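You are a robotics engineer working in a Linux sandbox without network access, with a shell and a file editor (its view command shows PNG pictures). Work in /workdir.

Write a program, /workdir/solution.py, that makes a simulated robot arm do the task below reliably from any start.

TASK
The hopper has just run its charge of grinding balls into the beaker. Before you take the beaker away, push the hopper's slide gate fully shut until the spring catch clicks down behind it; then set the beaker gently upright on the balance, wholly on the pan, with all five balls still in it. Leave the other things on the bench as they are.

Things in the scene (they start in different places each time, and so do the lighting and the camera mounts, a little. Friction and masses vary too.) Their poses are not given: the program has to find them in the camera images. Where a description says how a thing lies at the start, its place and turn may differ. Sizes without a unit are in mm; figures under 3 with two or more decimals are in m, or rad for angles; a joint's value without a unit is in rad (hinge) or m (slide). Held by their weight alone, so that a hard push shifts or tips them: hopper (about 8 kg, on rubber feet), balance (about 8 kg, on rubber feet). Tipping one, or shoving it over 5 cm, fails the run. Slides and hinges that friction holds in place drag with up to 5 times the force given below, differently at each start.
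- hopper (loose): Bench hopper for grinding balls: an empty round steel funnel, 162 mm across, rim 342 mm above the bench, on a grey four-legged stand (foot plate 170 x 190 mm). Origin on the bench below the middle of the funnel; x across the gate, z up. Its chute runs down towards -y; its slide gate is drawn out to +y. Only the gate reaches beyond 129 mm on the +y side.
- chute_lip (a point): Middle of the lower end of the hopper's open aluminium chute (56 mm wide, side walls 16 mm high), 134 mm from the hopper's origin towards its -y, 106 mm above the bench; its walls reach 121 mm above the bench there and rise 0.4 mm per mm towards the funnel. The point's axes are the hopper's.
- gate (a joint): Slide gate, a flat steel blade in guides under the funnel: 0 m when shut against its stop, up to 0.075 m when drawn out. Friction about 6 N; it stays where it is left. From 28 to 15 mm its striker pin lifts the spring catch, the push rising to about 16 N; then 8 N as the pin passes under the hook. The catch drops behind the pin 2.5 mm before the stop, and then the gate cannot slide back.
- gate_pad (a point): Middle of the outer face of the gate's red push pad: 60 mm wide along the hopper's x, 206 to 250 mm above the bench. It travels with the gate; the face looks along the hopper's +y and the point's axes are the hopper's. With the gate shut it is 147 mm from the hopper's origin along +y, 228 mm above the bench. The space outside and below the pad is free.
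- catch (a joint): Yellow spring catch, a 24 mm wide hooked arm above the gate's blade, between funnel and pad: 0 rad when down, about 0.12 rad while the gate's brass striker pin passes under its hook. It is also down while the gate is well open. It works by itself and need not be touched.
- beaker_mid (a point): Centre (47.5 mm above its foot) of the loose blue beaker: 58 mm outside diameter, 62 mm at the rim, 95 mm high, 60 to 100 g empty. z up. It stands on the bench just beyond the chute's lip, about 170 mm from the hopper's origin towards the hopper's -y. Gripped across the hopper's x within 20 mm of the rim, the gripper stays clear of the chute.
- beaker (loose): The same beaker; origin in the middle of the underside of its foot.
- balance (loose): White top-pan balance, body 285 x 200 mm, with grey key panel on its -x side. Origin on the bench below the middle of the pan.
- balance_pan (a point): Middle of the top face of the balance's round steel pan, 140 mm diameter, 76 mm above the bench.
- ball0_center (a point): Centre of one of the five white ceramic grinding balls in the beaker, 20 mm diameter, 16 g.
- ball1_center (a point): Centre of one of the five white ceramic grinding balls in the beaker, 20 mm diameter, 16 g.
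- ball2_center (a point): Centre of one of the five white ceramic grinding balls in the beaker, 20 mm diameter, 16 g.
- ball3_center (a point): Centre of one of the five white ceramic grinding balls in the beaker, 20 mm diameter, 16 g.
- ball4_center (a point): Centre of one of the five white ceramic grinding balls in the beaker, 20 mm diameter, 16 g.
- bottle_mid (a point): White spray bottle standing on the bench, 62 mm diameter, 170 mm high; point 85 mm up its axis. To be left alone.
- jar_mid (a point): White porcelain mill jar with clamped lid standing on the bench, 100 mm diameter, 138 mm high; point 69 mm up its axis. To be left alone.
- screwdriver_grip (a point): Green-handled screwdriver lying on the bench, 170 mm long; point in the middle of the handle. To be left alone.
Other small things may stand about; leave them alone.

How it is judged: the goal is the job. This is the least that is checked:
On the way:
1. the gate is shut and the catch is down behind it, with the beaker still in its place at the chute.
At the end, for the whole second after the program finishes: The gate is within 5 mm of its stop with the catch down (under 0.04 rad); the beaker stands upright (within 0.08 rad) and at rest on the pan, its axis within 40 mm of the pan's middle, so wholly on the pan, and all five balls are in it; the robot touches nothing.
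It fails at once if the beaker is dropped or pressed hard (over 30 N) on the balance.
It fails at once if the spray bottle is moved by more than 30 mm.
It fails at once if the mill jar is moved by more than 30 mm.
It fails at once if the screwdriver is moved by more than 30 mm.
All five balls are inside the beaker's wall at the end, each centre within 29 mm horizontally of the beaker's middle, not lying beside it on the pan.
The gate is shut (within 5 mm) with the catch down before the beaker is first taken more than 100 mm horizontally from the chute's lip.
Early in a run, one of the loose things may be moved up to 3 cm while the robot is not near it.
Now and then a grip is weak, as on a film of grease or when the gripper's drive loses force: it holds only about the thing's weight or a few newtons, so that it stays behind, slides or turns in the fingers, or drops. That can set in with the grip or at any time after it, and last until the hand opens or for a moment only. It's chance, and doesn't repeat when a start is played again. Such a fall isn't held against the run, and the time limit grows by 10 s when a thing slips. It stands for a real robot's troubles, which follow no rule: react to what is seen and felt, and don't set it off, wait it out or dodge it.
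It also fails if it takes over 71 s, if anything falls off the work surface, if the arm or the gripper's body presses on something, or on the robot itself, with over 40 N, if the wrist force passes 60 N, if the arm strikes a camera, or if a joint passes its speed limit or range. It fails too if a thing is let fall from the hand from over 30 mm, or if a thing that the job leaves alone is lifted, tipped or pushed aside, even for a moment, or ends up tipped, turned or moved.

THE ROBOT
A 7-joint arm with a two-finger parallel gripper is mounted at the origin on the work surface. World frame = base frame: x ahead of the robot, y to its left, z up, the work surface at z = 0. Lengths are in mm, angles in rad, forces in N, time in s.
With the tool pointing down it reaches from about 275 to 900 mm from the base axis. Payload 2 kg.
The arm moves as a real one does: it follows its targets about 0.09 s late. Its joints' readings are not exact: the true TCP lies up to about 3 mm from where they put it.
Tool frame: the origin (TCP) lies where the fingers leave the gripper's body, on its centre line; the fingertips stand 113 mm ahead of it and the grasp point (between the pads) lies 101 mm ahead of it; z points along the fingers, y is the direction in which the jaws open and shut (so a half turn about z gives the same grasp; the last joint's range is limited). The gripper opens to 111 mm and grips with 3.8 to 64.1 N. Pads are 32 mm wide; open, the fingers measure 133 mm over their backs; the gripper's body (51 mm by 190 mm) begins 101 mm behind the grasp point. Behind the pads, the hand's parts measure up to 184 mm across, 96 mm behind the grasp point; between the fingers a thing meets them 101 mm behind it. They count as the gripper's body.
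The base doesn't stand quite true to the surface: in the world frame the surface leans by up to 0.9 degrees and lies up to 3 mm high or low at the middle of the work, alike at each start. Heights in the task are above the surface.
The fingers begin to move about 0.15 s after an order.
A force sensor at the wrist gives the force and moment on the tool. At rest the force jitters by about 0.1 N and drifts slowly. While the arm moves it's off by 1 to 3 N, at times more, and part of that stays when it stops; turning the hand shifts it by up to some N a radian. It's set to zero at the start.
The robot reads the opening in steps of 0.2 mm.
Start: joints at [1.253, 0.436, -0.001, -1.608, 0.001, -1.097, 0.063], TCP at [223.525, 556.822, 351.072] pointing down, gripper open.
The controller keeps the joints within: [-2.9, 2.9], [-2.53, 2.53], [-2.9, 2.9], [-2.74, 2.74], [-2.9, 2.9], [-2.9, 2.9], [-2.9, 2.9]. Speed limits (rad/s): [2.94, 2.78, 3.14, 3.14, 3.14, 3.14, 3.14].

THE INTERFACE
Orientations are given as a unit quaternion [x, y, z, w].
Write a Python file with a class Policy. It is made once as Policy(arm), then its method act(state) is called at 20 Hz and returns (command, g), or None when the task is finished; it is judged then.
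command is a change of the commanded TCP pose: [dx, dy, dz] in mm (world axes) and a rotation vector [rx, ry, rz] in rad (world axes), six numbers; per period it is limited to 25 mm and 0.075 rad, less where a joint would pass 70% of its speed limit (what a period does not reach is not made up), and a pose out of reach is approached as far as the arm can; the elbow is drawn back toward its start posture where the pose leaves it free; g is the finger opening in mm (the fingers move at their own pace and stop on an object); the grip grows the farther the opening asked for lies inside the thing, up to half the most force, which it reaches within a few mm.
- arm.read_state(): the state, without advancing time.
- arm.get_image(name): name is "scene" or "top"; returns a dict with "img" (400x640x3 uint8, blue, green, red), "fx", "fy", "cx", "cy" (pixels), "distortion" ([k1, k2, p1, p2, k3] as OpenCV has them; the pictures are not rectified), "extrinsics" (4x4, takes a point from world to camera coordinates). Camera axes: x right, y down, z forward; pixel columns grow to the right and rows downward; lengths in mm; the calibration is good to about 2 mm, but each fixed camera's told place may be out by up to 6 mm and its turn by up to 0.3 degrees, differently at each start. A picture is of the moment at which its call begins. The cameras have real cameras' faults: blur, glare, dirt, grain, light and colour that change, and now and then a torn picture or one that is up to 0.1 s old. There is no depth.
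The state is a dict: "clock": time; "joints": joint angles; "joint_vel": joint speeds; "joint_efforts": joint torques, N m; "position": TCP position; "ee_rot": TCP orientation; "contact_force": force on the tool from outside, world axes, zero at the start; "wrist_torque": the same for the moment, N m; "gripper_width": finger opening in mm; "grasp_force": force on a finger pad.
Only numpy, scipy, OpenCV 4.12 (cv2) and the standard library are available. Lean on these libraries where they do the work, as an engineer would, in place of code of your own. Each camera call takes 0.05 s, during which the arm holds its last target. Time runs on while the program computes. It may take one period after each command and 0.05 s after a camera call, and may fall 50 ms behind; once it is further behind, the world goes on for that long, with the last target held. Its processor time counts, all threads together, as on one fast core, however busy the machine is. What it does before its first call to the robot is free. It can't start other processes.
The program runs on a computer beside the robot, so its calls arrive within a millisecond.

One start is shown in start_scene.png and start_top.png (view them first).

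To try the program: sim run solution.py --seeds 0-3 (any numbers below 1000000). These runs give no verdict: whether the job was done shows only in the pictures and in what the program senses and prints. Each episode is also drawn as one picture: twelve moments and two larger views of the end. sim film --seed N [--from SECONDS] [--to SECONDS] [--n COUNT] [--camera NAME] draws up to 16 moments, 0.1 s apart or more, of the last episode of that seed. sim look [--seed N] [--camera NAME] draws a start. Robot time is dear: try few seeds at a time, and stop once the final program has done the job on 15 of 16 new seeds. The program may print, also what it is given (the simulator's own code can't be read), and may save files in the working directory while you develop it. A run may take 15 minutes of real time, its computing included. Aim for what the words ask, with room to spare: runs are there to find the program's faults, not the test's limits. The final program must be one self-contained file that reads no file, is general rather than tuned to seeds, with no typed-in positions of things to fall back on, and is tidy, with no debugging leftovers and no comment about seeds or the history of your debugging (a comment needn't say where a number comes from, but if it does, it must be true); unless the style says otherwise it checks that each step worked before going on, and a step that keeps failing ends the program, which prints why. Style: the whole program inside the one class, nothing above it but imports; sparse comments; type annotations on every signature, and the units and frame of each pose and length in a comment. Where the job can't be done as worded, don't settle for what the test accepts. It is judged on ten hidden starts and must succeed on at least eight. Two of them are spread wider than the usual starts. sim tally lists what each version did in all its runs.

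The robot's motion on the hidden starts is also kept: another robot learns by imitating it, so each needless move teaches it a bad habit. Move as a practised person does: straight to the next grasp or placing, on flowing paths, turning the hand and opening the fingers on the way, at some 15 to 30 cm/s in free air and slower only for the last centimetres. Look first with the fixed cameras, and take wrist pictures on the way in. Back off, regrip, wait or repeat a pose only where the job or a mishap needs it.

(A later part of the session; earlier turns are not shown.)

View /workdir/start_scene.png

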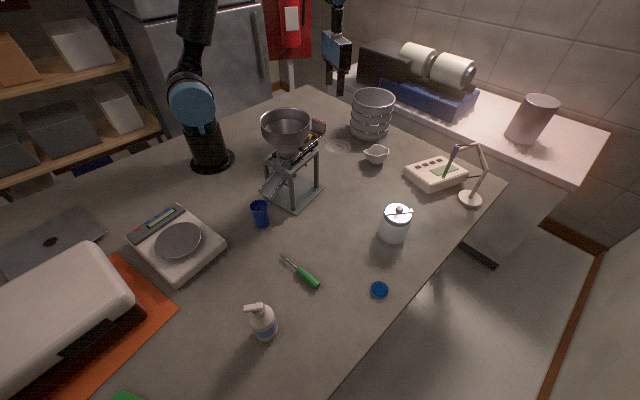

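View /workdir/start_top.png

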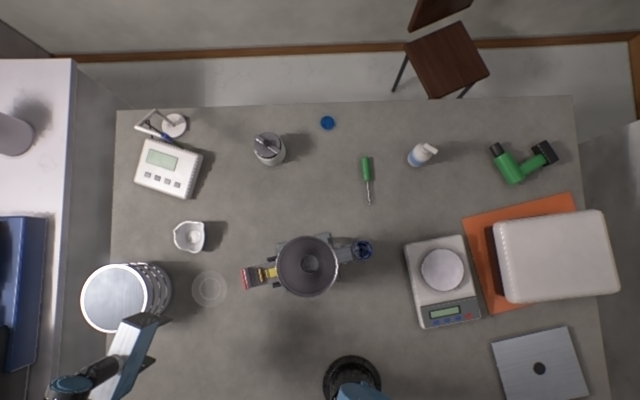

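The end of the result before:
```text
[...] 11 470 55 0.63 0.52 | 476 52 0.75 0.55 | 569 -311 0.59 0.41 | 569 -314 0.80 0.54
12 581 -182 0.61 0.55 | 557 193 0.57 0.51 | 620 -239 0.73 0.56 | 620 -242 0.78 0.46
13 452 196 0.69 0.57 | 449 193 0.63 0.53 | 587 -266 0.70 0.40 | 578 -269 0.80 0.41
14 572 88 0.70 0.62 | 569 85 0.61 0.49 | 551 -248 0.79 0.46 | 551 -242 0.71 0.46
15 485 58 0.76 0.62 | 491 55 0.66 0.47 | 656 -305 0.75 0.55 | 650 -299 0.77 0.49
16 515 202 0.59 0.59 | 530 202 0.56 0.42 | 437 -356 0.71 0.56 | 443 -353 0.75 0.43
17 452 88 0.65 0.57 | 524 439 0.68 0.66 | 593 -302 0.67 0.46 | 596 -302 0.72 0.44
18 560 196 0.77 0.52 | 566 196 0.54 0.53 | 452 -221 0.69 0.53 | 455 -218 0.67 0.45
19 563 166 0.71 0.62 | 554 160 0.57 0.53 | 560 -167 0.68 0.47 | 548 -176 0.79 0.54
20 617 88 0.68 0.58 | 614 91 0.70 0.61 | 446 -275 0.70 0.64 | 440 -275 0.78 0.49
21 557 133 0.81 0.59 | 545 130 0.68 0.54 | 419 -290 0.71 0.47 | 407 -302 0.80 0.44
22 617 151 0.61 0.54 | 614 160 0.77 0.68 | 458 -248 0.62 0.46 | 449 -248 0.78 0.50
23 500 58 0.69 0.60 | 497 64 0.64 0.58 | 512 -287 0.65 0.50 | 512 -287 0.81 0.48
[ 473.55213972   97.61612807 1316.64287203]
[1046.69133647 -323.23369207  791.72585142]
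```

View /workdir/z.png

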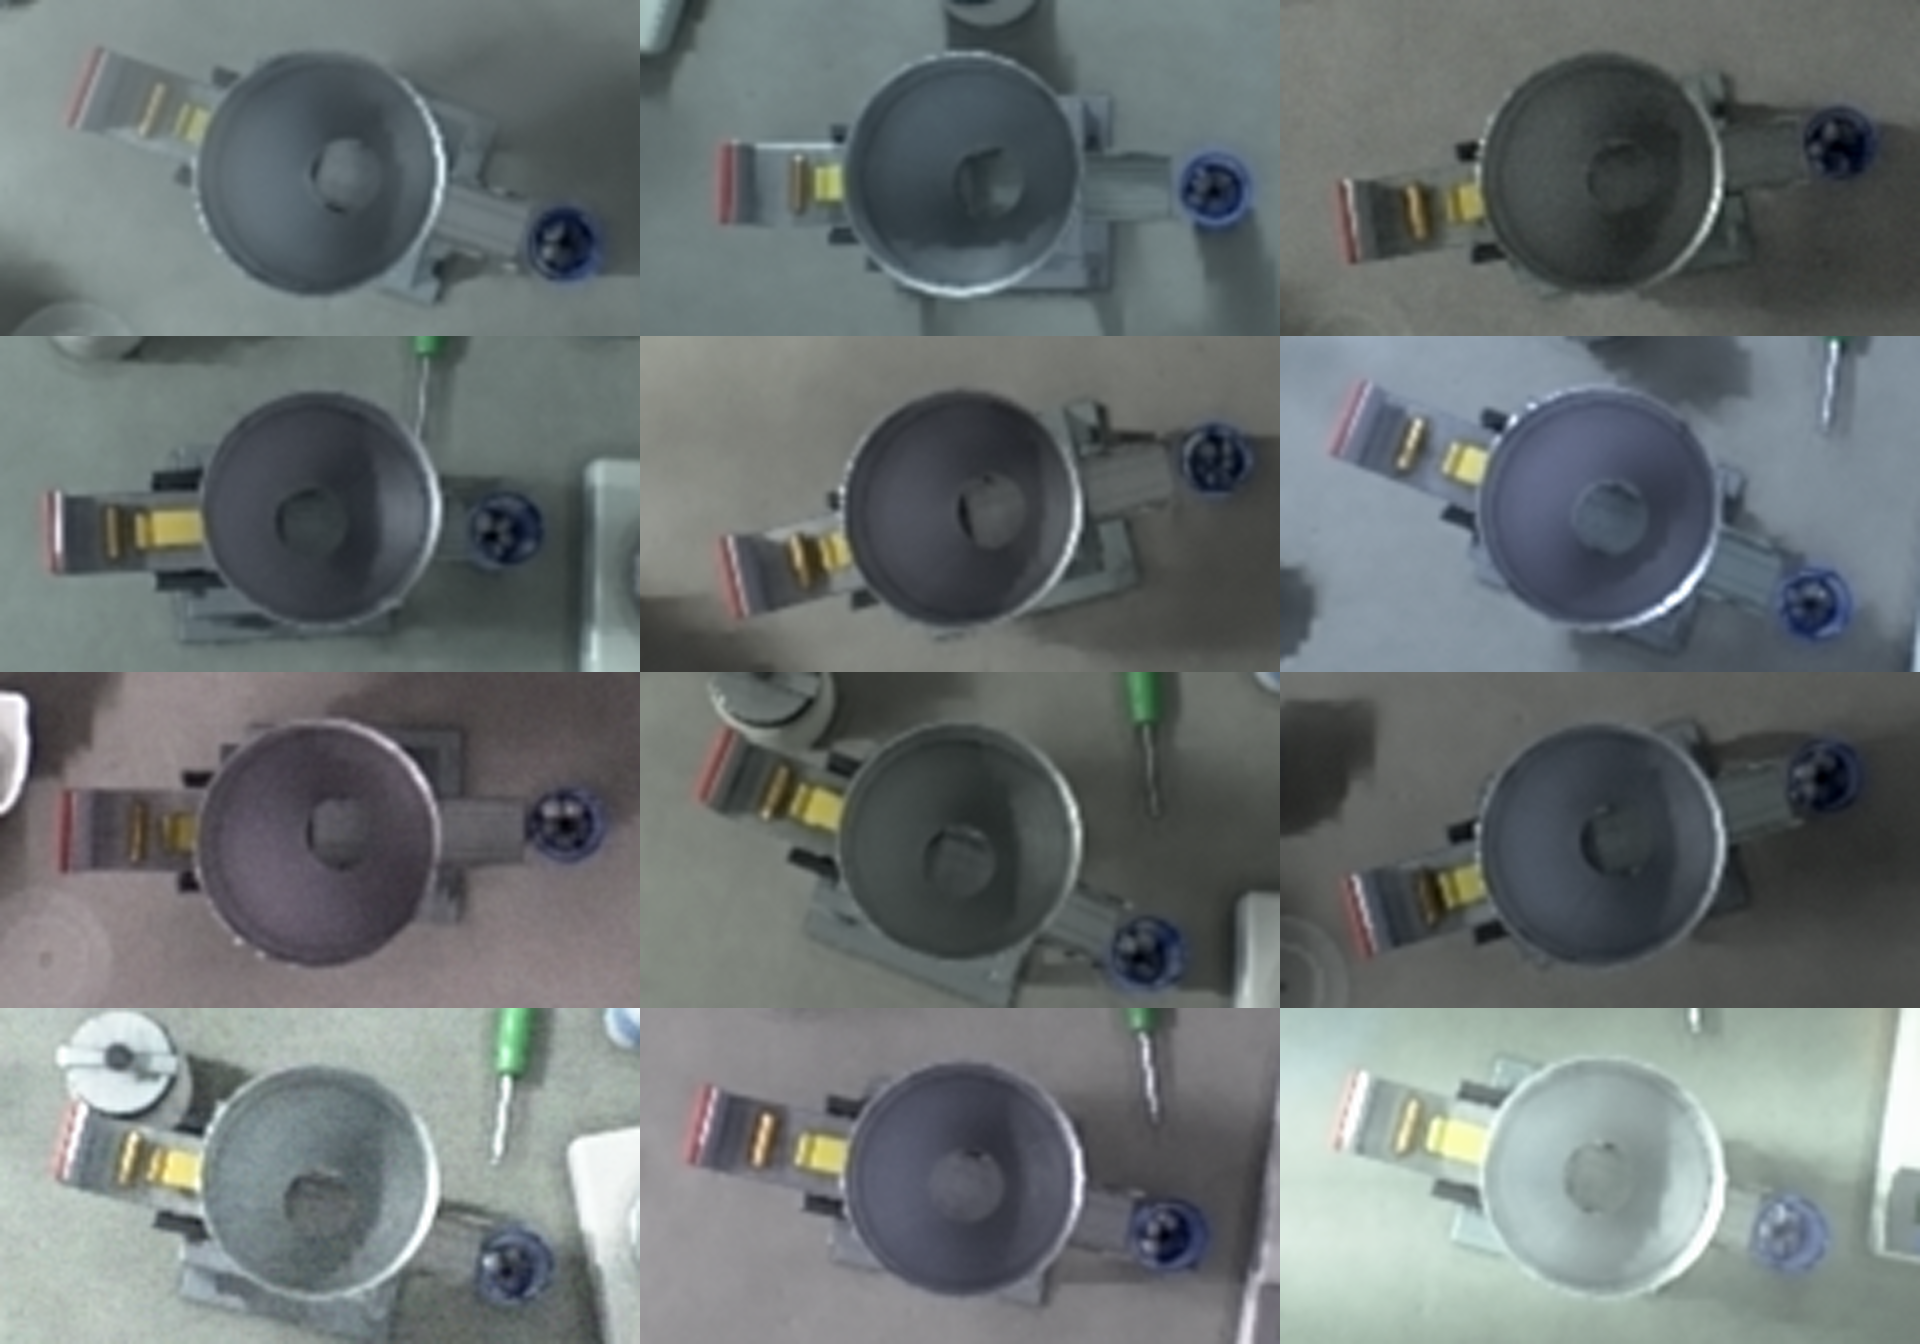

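```bash
cd /workdir; cat > solution.py <<'E'
from collections.abc import Callable, Generator

import cv2
import numpy as np
from scipy.interpolate import BSpline
from scipy.spatial.transform import Rotation


class Policy:
    """Shuts the hopper's gate, then sets the beaker on the balance.

    Lengths are in mm, angles in rad, forces in N, times in s. Points and directions are in the
    world (base) frame unless a comment says otherwise. A yaw is a turn about world z: of the
    hopper's x axis, or of the jaws' direction. The hand always points down; "tip" is the point
    midway between the fingertips.
    """

    PERIOD = 0.05
    CAMERAS = ("top", "scene")
    UP = np.array([0.0, 0.0, 1.0])

    # mm: _Z above the bench, _R radius, _Y along the hopper's y from its origin
    FUNNEL_Z, FUNNEL_R = 342.0, 80.0
    PAD_TOP_Z, PAD_SHUT_Y, PUSH_Z = 250.0, 147.0, 213.0
    LIP_Y, BEAKER_Y = -134.0, -170.0
    PAN_Z, PAN_R = 76.0, 70.0
    # mm, beaker frame; GRIP_Z is the tip's height above the foot
    BEAKER_R, RIM_R, RIM_Z, GRIP_Z = 29.0, 31.0, 95.0, 64.0
    # mm, tool frame
    TIP_AHEAD, FINGER_HALF, OPENING = 113.0, 16.0, 92.0
    # mm/s and mm/s^2
    CRUISE, CREEP, ACCEL = 280.0, 12.0, 700.0

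    def __init__(self, arm: object) -> None:
        cv2.setNumThreads(1)
        self.arm = arm
        self.state: dict = {}
        self.target = np.zeros(3)  # commanded tip, mm, world
        self.yaw = 0.0  # commanded yaw, rad
        self.width = 0.0  # commanded opening, mm
        self.speed = 0.0  # commanded tip speed, mm/s
        self.hopper = np.zeros(3)  # hopper's origin, mm, world
        self.hopper_yaw = 0.0  # rad
        self.gate = 0.0  # how far the gate is drawn out, mm
        self.beaker = np.zeros(3)  # middle of the beaker's foot, mm, world
        self.pan = np.zeros(3)  # middle of the pan's top, mm, world
        # What each camera reads beyond the two cameras' mean, mm, world
        self.bias = {name: np.zeros(3) for name in self.CAMERAS}
        self.script = self._job()

    def act(self, state: dict) -> tuple[np.ndarray, float] | None:
        self.state = state
        try:
            return next(self.script, None)
        except RuntimeError as error:
            print(f"Stopped: {error}")
            return None

    # ---- The job ----

    def _job(self) -> Generator:
        jaws = Rotation.from_quat(self.state["ee_rot"]).apply([0.0, 1.0, 0.0])
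        self.target, self.yaw = self._tip(), float(np.arctan2(jaws[1], jaws[0]))
        self._survey()
        out = self._axes(self.hopper_yaw)[1]
        self.width = 0.0
        touch = self._at_hopper(self.PAD_SHUT_Y + self.gate + self.FINGER_HALF, self.PUSH_Z)
        yield from self._travel([touch + 80 * out, touch + 18 * out], self.hopper_yaw, 30.0)
        rest = self.state["contact_force"] @ out
        for _ in range(200):
            left = (self._tip() - self.hopper) @ out - self.PAD_SHUT_Y - self.FINGER_HALF
            f = self.state["contact_force"] @ out - rest
            if f > 42 or left < -15 or (left < 8 and f > 28):
                break
            yield self._step(self.target - out * (30 if left > 12 else 10) * self.PERIOD)
        yield from self._travel([self.target + 12 * out], self.yaw)
        views = self._look(1)
        print("after", self._find_hopper(views, self.hopper, self.hopper_yaw), self._find_beaker(views, self.beaker))
        grip = self.beaker + self.GRIP_Z * self.UP
        self.width = self.OPENING
        yield from self._travel([self._level(self.target, 385), self._level(grip, 385), self._level(grip, 200), grip], self.yaw)
        self._look(1)
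        self.width = 45.0
        yield from self._hold(1.0)
        self._look(1)
        place = self.pan + (self.GRIP_Z + 12) * self.UP
        yield from self._travel([grip - 12 * out + 8 * self.UP, grip - 12 * out + 110 * self.UP, grip - 12 * out + 125 * self.UP, place + 35 * self.UP, place], self.yaw - 0.4, self.CREEP)
        rest = self.state["contact_force"][2]
        for _ in range(50):
            if self.state["contact_force"][2] - rest > 6:
                break
            yield self._step(self.target - self.UP * self.CREEP * self.PERIOD)
        self.width = self.OPENING
        yield from self._hold(0.7)
        yield from self._travel([self.target + 70 * self.UP], self.yaw)
        print("end", self._find_beaker(self._look(1), self.pan), self.pan)

    # ---- Motion ----

    def _tip(self) -> np.ndarray:
        """Measured tip, mm, world."""
        ahead = Rotation.from_quat(self.state["ee_rot"]).apply([0.0, 0.0, self.TIP_AHEAD])
        return self.state["position"] + ahead

    def _step(self, tip: np.ndarray, yaw: float | None = None) -> tuple[np.ndarray, float]:
        """One period's command towards a tip (mm, world) and a yaw (rad)."""
        move = tip - self.target
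        turn = 0.0 if yaw is None else yaw - self.yaw
        self.target, self.yaw = tip.copy(), self.yaw + turn
        self.speed = float(np.linalg.norm(move)) / self.PERIOD
        return np.r_[move, 0.0, 0.0, turn], self.width

    def _hold(self, seconds: float) -> Generator:
        for _ in range(round(seconds / self.PERIOD)):
            yield self._step(self.target)

    def _path(self, via: list[np.ndarray], yaw: float, end_speed: float = 0.0) -> list[tuple]:
        """A spline from the present target, rounding the points `via` (mm, world).

        Gives, for each period, the tip (mm, world), the yaw (rad) and the way left (mm).
        """
        points = np.array([self.target, *via])
        degree = min(2, len(via))
        knots = np.r_[[0.0] * degree, np.linspace(0, 1, len(points) - degree + 1), [1.0] * degree]
        curve = BSpline(knots, points, degree)(np.linspace(0, 1, 300))
        chords = np.diff(curve, axis=0)
        ds = np.linalg.norm(chords, axis=1) + 1e-9
        way = np.r_[0.0, np.cumsum(ds)]
        bend = np.linalg.norm(np.diff(chords / ds[:, None], axis=0), axis=1) / ds[1:] + 1e-9
        limit = np.r_[self.speed, np.minimum(self.CRUISE, np.sqrt(self.ACCEL / bend)), end_speed]
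        limit = np.minimum(limit, end_speed + 35.0 + 4.0 * (way[-1] - way)) ** 2
        gain = 2 * self.ACCEL * way
        rising = np.minimum.accumulate(limit - gain) + gain
        falling = np.minimum.accumulate((limit + gain)[::-1])[::-1] - gain
        speed = np.sqrt(np.maximum(np.minimum(rising, falling), 1e-6))
        time = np.r_[0.0, np.cumsum(2 * ds / (speed[1:] + speed[:-1]))]
        ticks = np.linspace(0, time[-1], int(np.ceil(time[-1] / self.PERIOD)) + 1)[1:]
        tips = np.column_stack([np.interp(ticks, time, axis) for axis in curve.T])
        done = np.interp(ticks, time, way)
        yaws = self.yaw + (yaw - self.yaw) * self._ease(ticks / time[-1] / 0.85)
        return list(zip(tips, yaws, way[-1] - done))

    def _travel(self, via: list[np.ndarray], yaw: float, end_speed: float = 0.0) -> Generator:
        for tip, turn, _ in self._path(via, yaw, end_speed):
            yield self._step(tip, turn)

    # ---- Geometry ----

    @staticmethod
    def _ease(share: np.ndarray | float) -> np.ndarray:
        share = np.clip(share, 0.0, 1.0)
        return share * share * (3 - 2 * share)

    @staticmethod
    def _axes(yaw: float) -> np.ndarray:
        """Rows: the x and y axes (world) of a frame turned by yaw (rad)."""
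        return np.array([[np.cos(yaw), np.sin(yaw), 0.0], [-np.sin(yaw), np.cos(yaw), 0.0]])

    @staticmethod
    def _level(point: np.ndarray, z: float) -> np.ndarray:
        """The point at height z (mm, world)."""
        return np.array([point[0], point[1], z])

    def _at_hopper(self, y: float, z: float) -> np.ndarray:
        """World point (mm) of (0, y, z) (mm) in the hopper's frame."""
        return self.hopper + y * self._axes(self.hopper_yaw)[1] + z * self.UP

    # ---- Vision ----

    def _look(self, frames: int = 1, cameras: tuple[str, ...] = CAMERAS) -> dict[str, dict]:
        """Per camera: its calibration and white-balanced grey, red and blue maps."""
        views = {}
        for name in cameras:
            shots = [self.arm.get_image(name) for _ in range(frames)]
            image = shots[0]["img"]
            if frames == 3:  # the median drops a torn picture
                a, b, c = (shot["img"] for shot in shots)
                image = np.maximum(np.minimum(a, b), np.minimum(np.maximum(a, b), c))
            white = np.median(image[100:340:4, 160:480:4], axis=(0, 1)) + 1.0
            b, g, r = (plane * np.float32(1 / w) for plane, w in zip(cv2.split(image), white))
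            grey = (b + g + r) / 3
            views[name] = {**shots[0], "grey": np.log(grey + 0.08),
                           "red": (r - g) / (grey + 0.3),
                           "blue": (b - np.maximum(r, g)) / (grey + 0.3)}
        return views

    @staticmethod
    def _project(view: dict, points: np.ndarray) -> np.ndarray:
        """Pixels of world points (mm)."""
        pose = view["extrinsics"].astype(np.float32)
        local = cv2.transform(points.astype(np.float32), pose[:3])
        x, y = local[..., 0] / local[..., 2], local[..., 1] / local[..., 2]
        k1, k2, p1, p2, k3 = map(float, view["distortion"])
        r2 = x * x + y * y
        radial = 1 + r2 * (k1 + r2 * (k2 + r2 * k3))
        u = x * radial + 2 * p1 * x * y + p2 * (r2 + 2 * x * x)
        v = y * radial + 2 * p2 * x * y + p1 * (r2 + 2 * y * y)
        return np.dstack([view["fx"] * u + view["cx"], view["fy"] * v + view["cy"]]).astype("f")

    def _grid(self, centre: np.ndarray, half: tuple[float, float], step: float,
              yaw: float = 0.0) -> np.ndarray:
        """Level grid of world points (mm); rows advance along the turned x, columns along y."""
        ex, ey = self._axes(yaw)
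        xs, ys = (np.arange(-round(h / step), round(h / step) + 1) * step for h in half)
        return (centre + xs[:, None, None] * ex) + ys[None, :, None] * ey

    def _sample(self, view: dict, channel: str, grid: np.ndarray) -> np.ndarray:
        return cv2.remap(view[channel], self._project(view, grid), None, cv2.INTER_CUBIC,
                         borderMode=cv2.BORDER_REPLICATE)

    @staticmethod
    def _peak(score: np.ndarray, grid: np.ndarray) -> tuple[np.ndarray, float]:
        """The best point of a grid (mm, world) and its score."""
        _, best, _, (column, row) = cv2.minMaxLoc(score)
        return grid[row, column].copy(), best

    def _ring_score(self, view: dict, grid: np.ndarray, step: float, radius: float) -> np.ndarray:
        """How much of a circle (radius, mm) about each grid point runs along edges, up to 1."""
        grey = cv2.GaussianBlur(self._sample(view, "grey", grid), (0, 0), 2.0 / step)
        gx, gy = (cv2.Sobel(grey, -1, i, 1 - i, scale=1 / (8 * step)) for i in (1, 0))
        power = gx * gx + gy * gy + 0.006 ** 2
        reach = int((radius + 8) / step)
        v, u = np.mgrid[-reach:reach + 1, -reach:reach + 1] * step
        ring = np.exp(-0.5 * ((np.hypot(u, v) - radius) / 2.4) ** 2)
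        ring, angle = ring / ring.sum(), 2 * np.arctan2(v, u)
        return (cv2.filter2D((gx * gx - gy * gy) / power, -1, ring * np.cos(angle))
                + cv2.filter2D(2 * gx * gy / power, -1, ring * np.sin(angle)))

    def _ring_candidates(self, views: dict, z: float, radius: float) -> list[tuple]:
        """Centres (mm, world) and scores of the best circles within reach seen by both cameras."""
        step = 3.0
        grid = self._grid(np.array([550.0, 0.0, z]), (400.0, 680.0), step)
        top, scene = (self._ring_score(views[name], grid, step, radius) for name in self.CAMERAS)
        score = (top + cv2.dilate(scene, np.ones((13, 13), np.uint8))) / 2
        found = []
        for _ in range(3):
            found.append(self._peak(score, grid))
            cv2.circle(score, cv2.minMaxLoc(score)[3], 12, 0.0, -1)
        return found

    def _ring(self, view: dict, near: np.ndarray, radius: float,
              reach: float) -> tuple[np.ndarray, float]:
        """Centre (mm, world) and score of the best level circle within reach (mm) of a point."""
        step = 1.5
        grid = self._grid(near, (radius + reach + 8,) * 2, step)
        inside = np.linalg.norm(grid - near, axis=2) < reach
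        return self._peak(self._ring_score(view, grid, step, radius) * inside, grid)

    def _pad(self, view: dict, funnel: np.ndarray, yaw: float,
             step: float = 0.75) -> tuple[float, float, float]:
        """Score, hopper yaw (rad) and gate opening (mm) from the pad's red top edge."""
        centre = self._level(funnel, self.PAD_TOP_Z) + (self.PAD_SHUT_Y + 35) * self._axes(yaw)[1]
        grid = self._grid(centre, (66.0, 60.0), step, yaw)
        red = cv2.GaussianBlur(self._sample(view, "red", grid), (0, 0), 1.5 / step)
        side = round(8 / step)
        ridge = red - np.maximum(np.roll(red, side, 1), np.roll(red, -side, 1))
        score = cv2.blur(ridge, (1, round(60 / step) | 1))
        # The brass pin is reddish too, but shorter than the pad and yellower.
        score += 0.5 * np.minimum(cv2.blur(self._sample(view, "blue", grid) + red,
                                           (round(5 / step) | 1, round(60 / step) | 1)), 0)
        edge = round(30 / step)
        point, best = self._peak(score[edge:-edge, side:-side], grid[edge:-edge, side:-side])
        dx, dy, _ = point - funnel
        return best, float(np.arctan2(-dx, dy)), float(np.hypot(dx, dy)) + 2.0 - self.PAD_SHUT_Y

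    def _outline(self, view: dict, near: np.ndarray, reach: float,
                 step: float = 1.0) -> tuple[np.ndarray, float]:
        """Foot (mm, world) and match, up to 1, of an upright beaker within reach (mm) of a point."""
        pose = view["extrinsics"]
        eye = -pose[:3, :3].T @ pose[:3, 3]
        middle = near + self.RIM_Z / 2 * self.UP
        turn = np.linspace(0, 2 * np.pi, 40)
        circle = np.column_stack([np.cos(turn), np.sin(turn), 0 * turn])
        wall = near + np.vstack([self.BEAKER_R * circle, self.RIM_R * circle + self.RIM_Z * self.UP])
        flat = (eye + (wall - eye) * (middle[2] - eye[2]) / (wall[:, 2:] - eye[2]) - middle)[:, :2]
        half = np.ceil((np.abs(flat).max(0) + 12) / step).astype(int)
        shape = np.zeros(2 * half + 1, np.uint8)
        hull = cv2.convexHull(np.int32((flat / step + half)[:, ::-1] * 16).copy())
        cv2.fillConvexPoly(shape, hull, 255, cv2.LINE_AA, 4)
        grid = self._grid(middle, tuple(half * step + reach), step)
        blue = cv2.GaussianBlur(self._sample(view, "blue", grid), (0, 0), 1.5 / step)
        blue -= np.median(blue)
        full = max(0.6 * float(cv2.blur(blue, (round(40 / step),) * 2).max()), 0.03)
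        blue = np.clip(blue / full, 0, 1)
        # Closing covers the white balls.
        blue = cv2.morphologyEx(blue, cv2.MORPH_CLOSE, np.ones((round(20 / step) | 1,) * 2, "u1"))
        score = cv2.matchTemplate(blue, np.float32(shape) / 255, cv2.TM_CCOEFF_NORMED)
        point, best = self._peak(score, grid[half[0]:, half[1]:])
        return self._level(point, near[2]), best

    def _find_hopper(self, views: dict, near: np.ndarray, yaw: float) -> list:
        res = []
        for name, view in views.items():
            funnel, score = self._ring(view, self._level(near, self.FUNNEL_Z), self.FUNNEL_R, 22)
            res.append(np.r_[funnel[:2], score, self._pad(view, funnel, yaw)].round(2).tolist())
        return res

    def _find_beaker(self, views: dict, near: np.ndarray) -> list:
        return [np.r_[self._outline(view, near, 50)].round(2).tolist() for view in views.values()]

    def _survey(self) -> None:
        views = self._look(3)
        options = []
        for funnel, ring in self._ring_candidates(views, self.FUNNEL_Z, self.FUNNEL_R):
            pad, yaw, _ = max(self._pad(views["top"], funnel, yaw, 2.0) for yaw in np.arange(-1.5, 1.51, 0.15))
            options.append((ring + min(pad, 0.15), ring, pad, yaw, *funnel))
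        options.sort(reverse=True)
        h = self._find_hopper(views, np.array(options[0][4:]), options[0][3])
        self.hopper = np.r_[0.6 * np.array(h[0][:2]) + 0.4 * np.array(h[1][:2]), 0]
        self.hopper_yaw, self.gate = options[0][3], h[0][5]
        b = self._find_beaker(views, self._at_hopper(self.BEAKER_Y, 0))
        self.beaker = 0.6 * np.array(b[0][:3]) + 0.4 * np.array(b[1][:3])
        pans = self._ring_candidates(views, self.PAN_Z, self.PAN_R)
        p = [np.r_[self._ring(v, pans[0][0], self.PAN_R, 25)] for v in views.values()]
        self.pan = 0.6 * p[0][:3] + 0.4 * p[1][:3]
        self.dbg = options, h, b, pans, p
        print(h, b, self.pan)
E
cat > off.py <<'E'
import pickle,numpy as np,time,io,contextlib
from solution import Policy
np.set_printoptions(precision=2,suppress=True,linewidth=200)
class A:
    def __init__(s,d): s.d=d;s.i=0
    def get_image(s,n): s.i+=1; return s.d[n][s.i%3]
if __name__=='__main__':
  D=[]
  for s in range(24):
    d=pickle.load(open(f'data/s{s}.pkl','rb'));P=Policy(A(d));t=time.process_time()
    with contextlib.redirect_stdout(io.StringIO()): P._survey()
    t=time.process_time()-t
    o,h,b,pans,p=P.dbg;h=np.array(h);b=np.array(b);p=np.array(p)
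    D.append(np.r_[(h[0]-h[1])[:2],(b[0]-b[1])[:2],(p[0]-p[1])[:2]])
    print(s,'%.2f'%t,'opt',np.array(o)[:2,1:3].ravel(),'ring',h[:,2],'pad',h[:,3],h[:,4],h[:,5],'bk',b[:,3],P._axes(P.hopper_yaw)[:,:2]@(b[0,:2]-h[0,:2]),'pan',np.array([k[1] for k in pans[:2]]),D[-1])
  print(np.mean(D,0),np.std(D,0))
E
python3 off.py
```

```text
0 1.14 opt [0.68 0.05 0.49 0.06] ring [0.74 0.59] pad [0.06 0.23] [-0.33 -0.36] [50.5  52.84] bk [0.9  0.96] [   5.56 -168.94] pan [0.73 0.5 ] [13.5 -3.  15.  -4.  16.5  3. ]
1 0.57 opt [0.59 0.14 0.41 0.14] ring [0.63 0.62] pad [0.16 0.31] [-0.01 -0.  ] [43.76 40.  ] bk [0.86 0.97] [  -1.8 -167.2] pan [0.7  0.54] [-10.5  10.5  -8.   10.   -4.5   7.5]
2 0.62 opt [0.67 0.09 0.38 0.02] ring [0.76 0.55] pad [0.11 0.12] [0.19 0.16] [52.01 49.02] bk [0.94 0.98] [   3.75 -171.7 ] pan [0.73 0.5 ] [  7.5   0.    7.   -5.    7.5 -12. ]
3 0.54 opt [0.69 0.07 0.37 0.01] ring [0.73 0.63] pad [0.08 0.34] [0.07 0.05] [46.75 43.76] bk [0.92 0.97] [   1.24 -175.49] pan [0.76 0.43] [-1.5 -1.5  2.  -8.   1.5 -7.5]
4 0.47 opt [0.72 0.1  0.39 0.11] ring [0.75 0.67] pad [0.11 0.08] [0.28 0.26] [46.76 45.26] bk [0.87 0.97] [   0.52 -170.35] pan [0.74 0.53] [ 6.  -4.5  2.  -4.   3.   7.5]
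5 0.50 opt [0.63 0.07 0.41 0.04] ring [0.63 0.6 ] pad [0.08 0.41] [-0.38 -0.4 ] [58.01 55.01] bk [0.89 0.96] [   1.71 -169.95] pan [0.75 0.47] [-1.5  1.5 -1.   3.  -3.  -1.5]
6 0.54 opt [0.66 0.15 0.44 0.04] ring [0.67 0.63] pad [0.16 0.09] [-0.01  0.01] [49.   48.29] bk [0.84 0.96] [   8.62 -171.31] pan [0.7  0.45] [-9.  -1.5 -1.  -5.  -4.5  3. ]
7 0.49 opt [0.69 0.14 0.42 0.14] ring [0.7  0.68] pad [0.15 0.32] [-0.34 -0.37] [46.01 45.4 ] bk [0.93 0.97] [   0.44 -170.06] pan [0.75 0.6 ] [ 1.5 -4.5  4.  -9.   6.   1.5]
8 0.49 opt [ 0.59  0.11  0.4  -0.  ] ring [0.71 0.45] pad [0.11 0.06] [0.3  0.29] [45.26 35.5 ] bk [0.92 0.96] [   8.38 -172.71] pan [0.74 0.54] [-12.    3.   -7.   -2.   -1.5   0. ]
9 0.50 opt [0.72 0.06 0.41 0.05] ring [0.73 0.7 ] pad [0.06 0.4 ] [-0.26 -0.27] [49.01 43.75] bk [0.91 0.98] [   8.53 -167.85] pan [0.64 0.47] [10.5 -4.5 12.  -3.  13.5 -1.5]
10 0.51 opt [0.67 0.11 0.41 0.  ] ring [0.71 0.59] pad [0.12 0.25] [-0.19 -0.2 ] [58.75 59.52] bk [0.91 0.97] [   1.21 -170.99] pan [0.74 0.52] [ 0.  -4.5 -2.  -6.  -1.5 -3. ]
11 0.50 opt [0.68 0.04 0.35 0.03] ring [0.65 0.69] pad [0.04 0.44] [-0.25 -0.29] [48.26 43.1 ] bk [0.89 0.97] [  -4.48 -171.81] pan [0.67 0.45] [-3.   1.5 -4.  -2.   1.5  3. ]
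12 0.42 opt [0.56 0.14 0.38 0.13] ring [0.6  0.58] pad [0.15 0.31] [-0.03 -0.04] [57.25 48.26] bk [0.91 0.97] [  -2.41 -169.88] pan [0.74 0.51] [-9.   4.5 -7.   5.  -4.5  3. ]
13 0.38 opt [0.65 0.13 0.36 0.  ] ring [0.67 0.62] pad [0.14 0.28] [0.12 0.11] [64.01 57.25] bk [0.86 0.97] [   1.97 -170.42] pan [0.74 0.52] [ 0.   3.   3.   1.  12.   1.5]
14 0.42 opt [ 0.65  0.13  0.39 -0.  ] ring [0.7  0.56] pad [0.13 0.35] [0.14 0.14] [58.  56.5] bk [0.92 0.97] [   7.36 -175.07] pan [0.72 0.43] [ 0.   0.   3.  -4.  -1.5 -4.5]
15 0.39 opt [0.7  0.11 0.38 0.01] ring [0.76 0.65] pad [0.13 0.5 ] [-0.28 -0.28] [50.5 46. ] bk [0.91 0.97] [   8.53 -175.04] pan [0.74 0.47] [-4.5  3.  -2.  -1.   3.  -6. ]
16 0.38 opt [0.56 0.1  0.37 0.09] ring [0.6  0.52] pad [0.12 0.15] [0.22 0.21] [55.01 52.75] bk [0.89 0.97] [   5.9  -177.81] pan [0.7  0.48] [-13.5  -1.5  -8.  -11.   -6.   -6. ]
17 0.40 opt [0.62 0.1  0.45 0.02] ring [0.61 0.6 ] pad [0.13 0.25] [-0.06 -0.09] [54.25 49.82] bk [0.94 0.97] [  -1.31 -171.48] pan [0.67 0.44] [-9.   6.  -8.   4.  -6.   1.5]
18 0.35 opt [0.65 0.09 0.37 0.01] ring [0.76 0.53] pad [0.09 0.31] [-0.17 -0.19] [58.75 56.55] bk [0.92 0.97] [   5.19 -168.3 ] pan [0.68 0.44] [-6.  3. -6.  1. -3. -3.]
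19 0.33 opt [0.63 0.1  0.41 0.  ] ring [0.68 0.53] pad [0.1  0.33] [-0.33 -0.33] [53.51 54.26] bk [0.87 0.97] [   2.47 -164.76] pan [0.73 0.51] [ 7.5  4.5 11.   4.  12.  -1.5]
20 0.42 opt [0.68 0.1  0.39 0.04] ring [0.72 0.68] pad [0.12 0.39] [-0.2  -0.24] [48.25 45.46] bk [0.93 0.97] [  -1.71 -174.82] pan [0.73 0.46] [ 1.5 -1.5  0.  -4.   4.5 -3. ]
21 0.39 opt [0.71 0.11 0.4  0.  ] ring [0.79 0.64] pad [0.11 0.19] [-0.05 -0.04] [49.75 46.77] bk [0.91 0.86] [   4.15 -168.79] pan [0.74 0.55] [ 4.5  0.  11.   2.  10.5 10.5]
22 0.43 opt [0.68 0.15 0.51 0.15] ring [0.63 0.73] pad [0.17 0.17] [0.02 0.  ] [55.76 52.01] bk [0.9  0.97] [   4.21 -169.04] pan [0.67 0.42] [ 4.5 -7.5  5.  -8.   6.   0. ]
23 0.41 opt [0.67 0.15 0.4  0.  ] ring [0.71 0.6 ] pad [0.15 0.44] [-0.44 -0.46] [52.   52.04] bk [0.93 0.96] [   1.73 -172.73] pan [0.73 0.45] [  1.5  -4.5   1.  -11.    1.5  -1.5]
[-0.88  0.06  0.92 -2.38  2.62 -0.38] [7.13 4.1  6.65 5.23 6.51 4.96]
```

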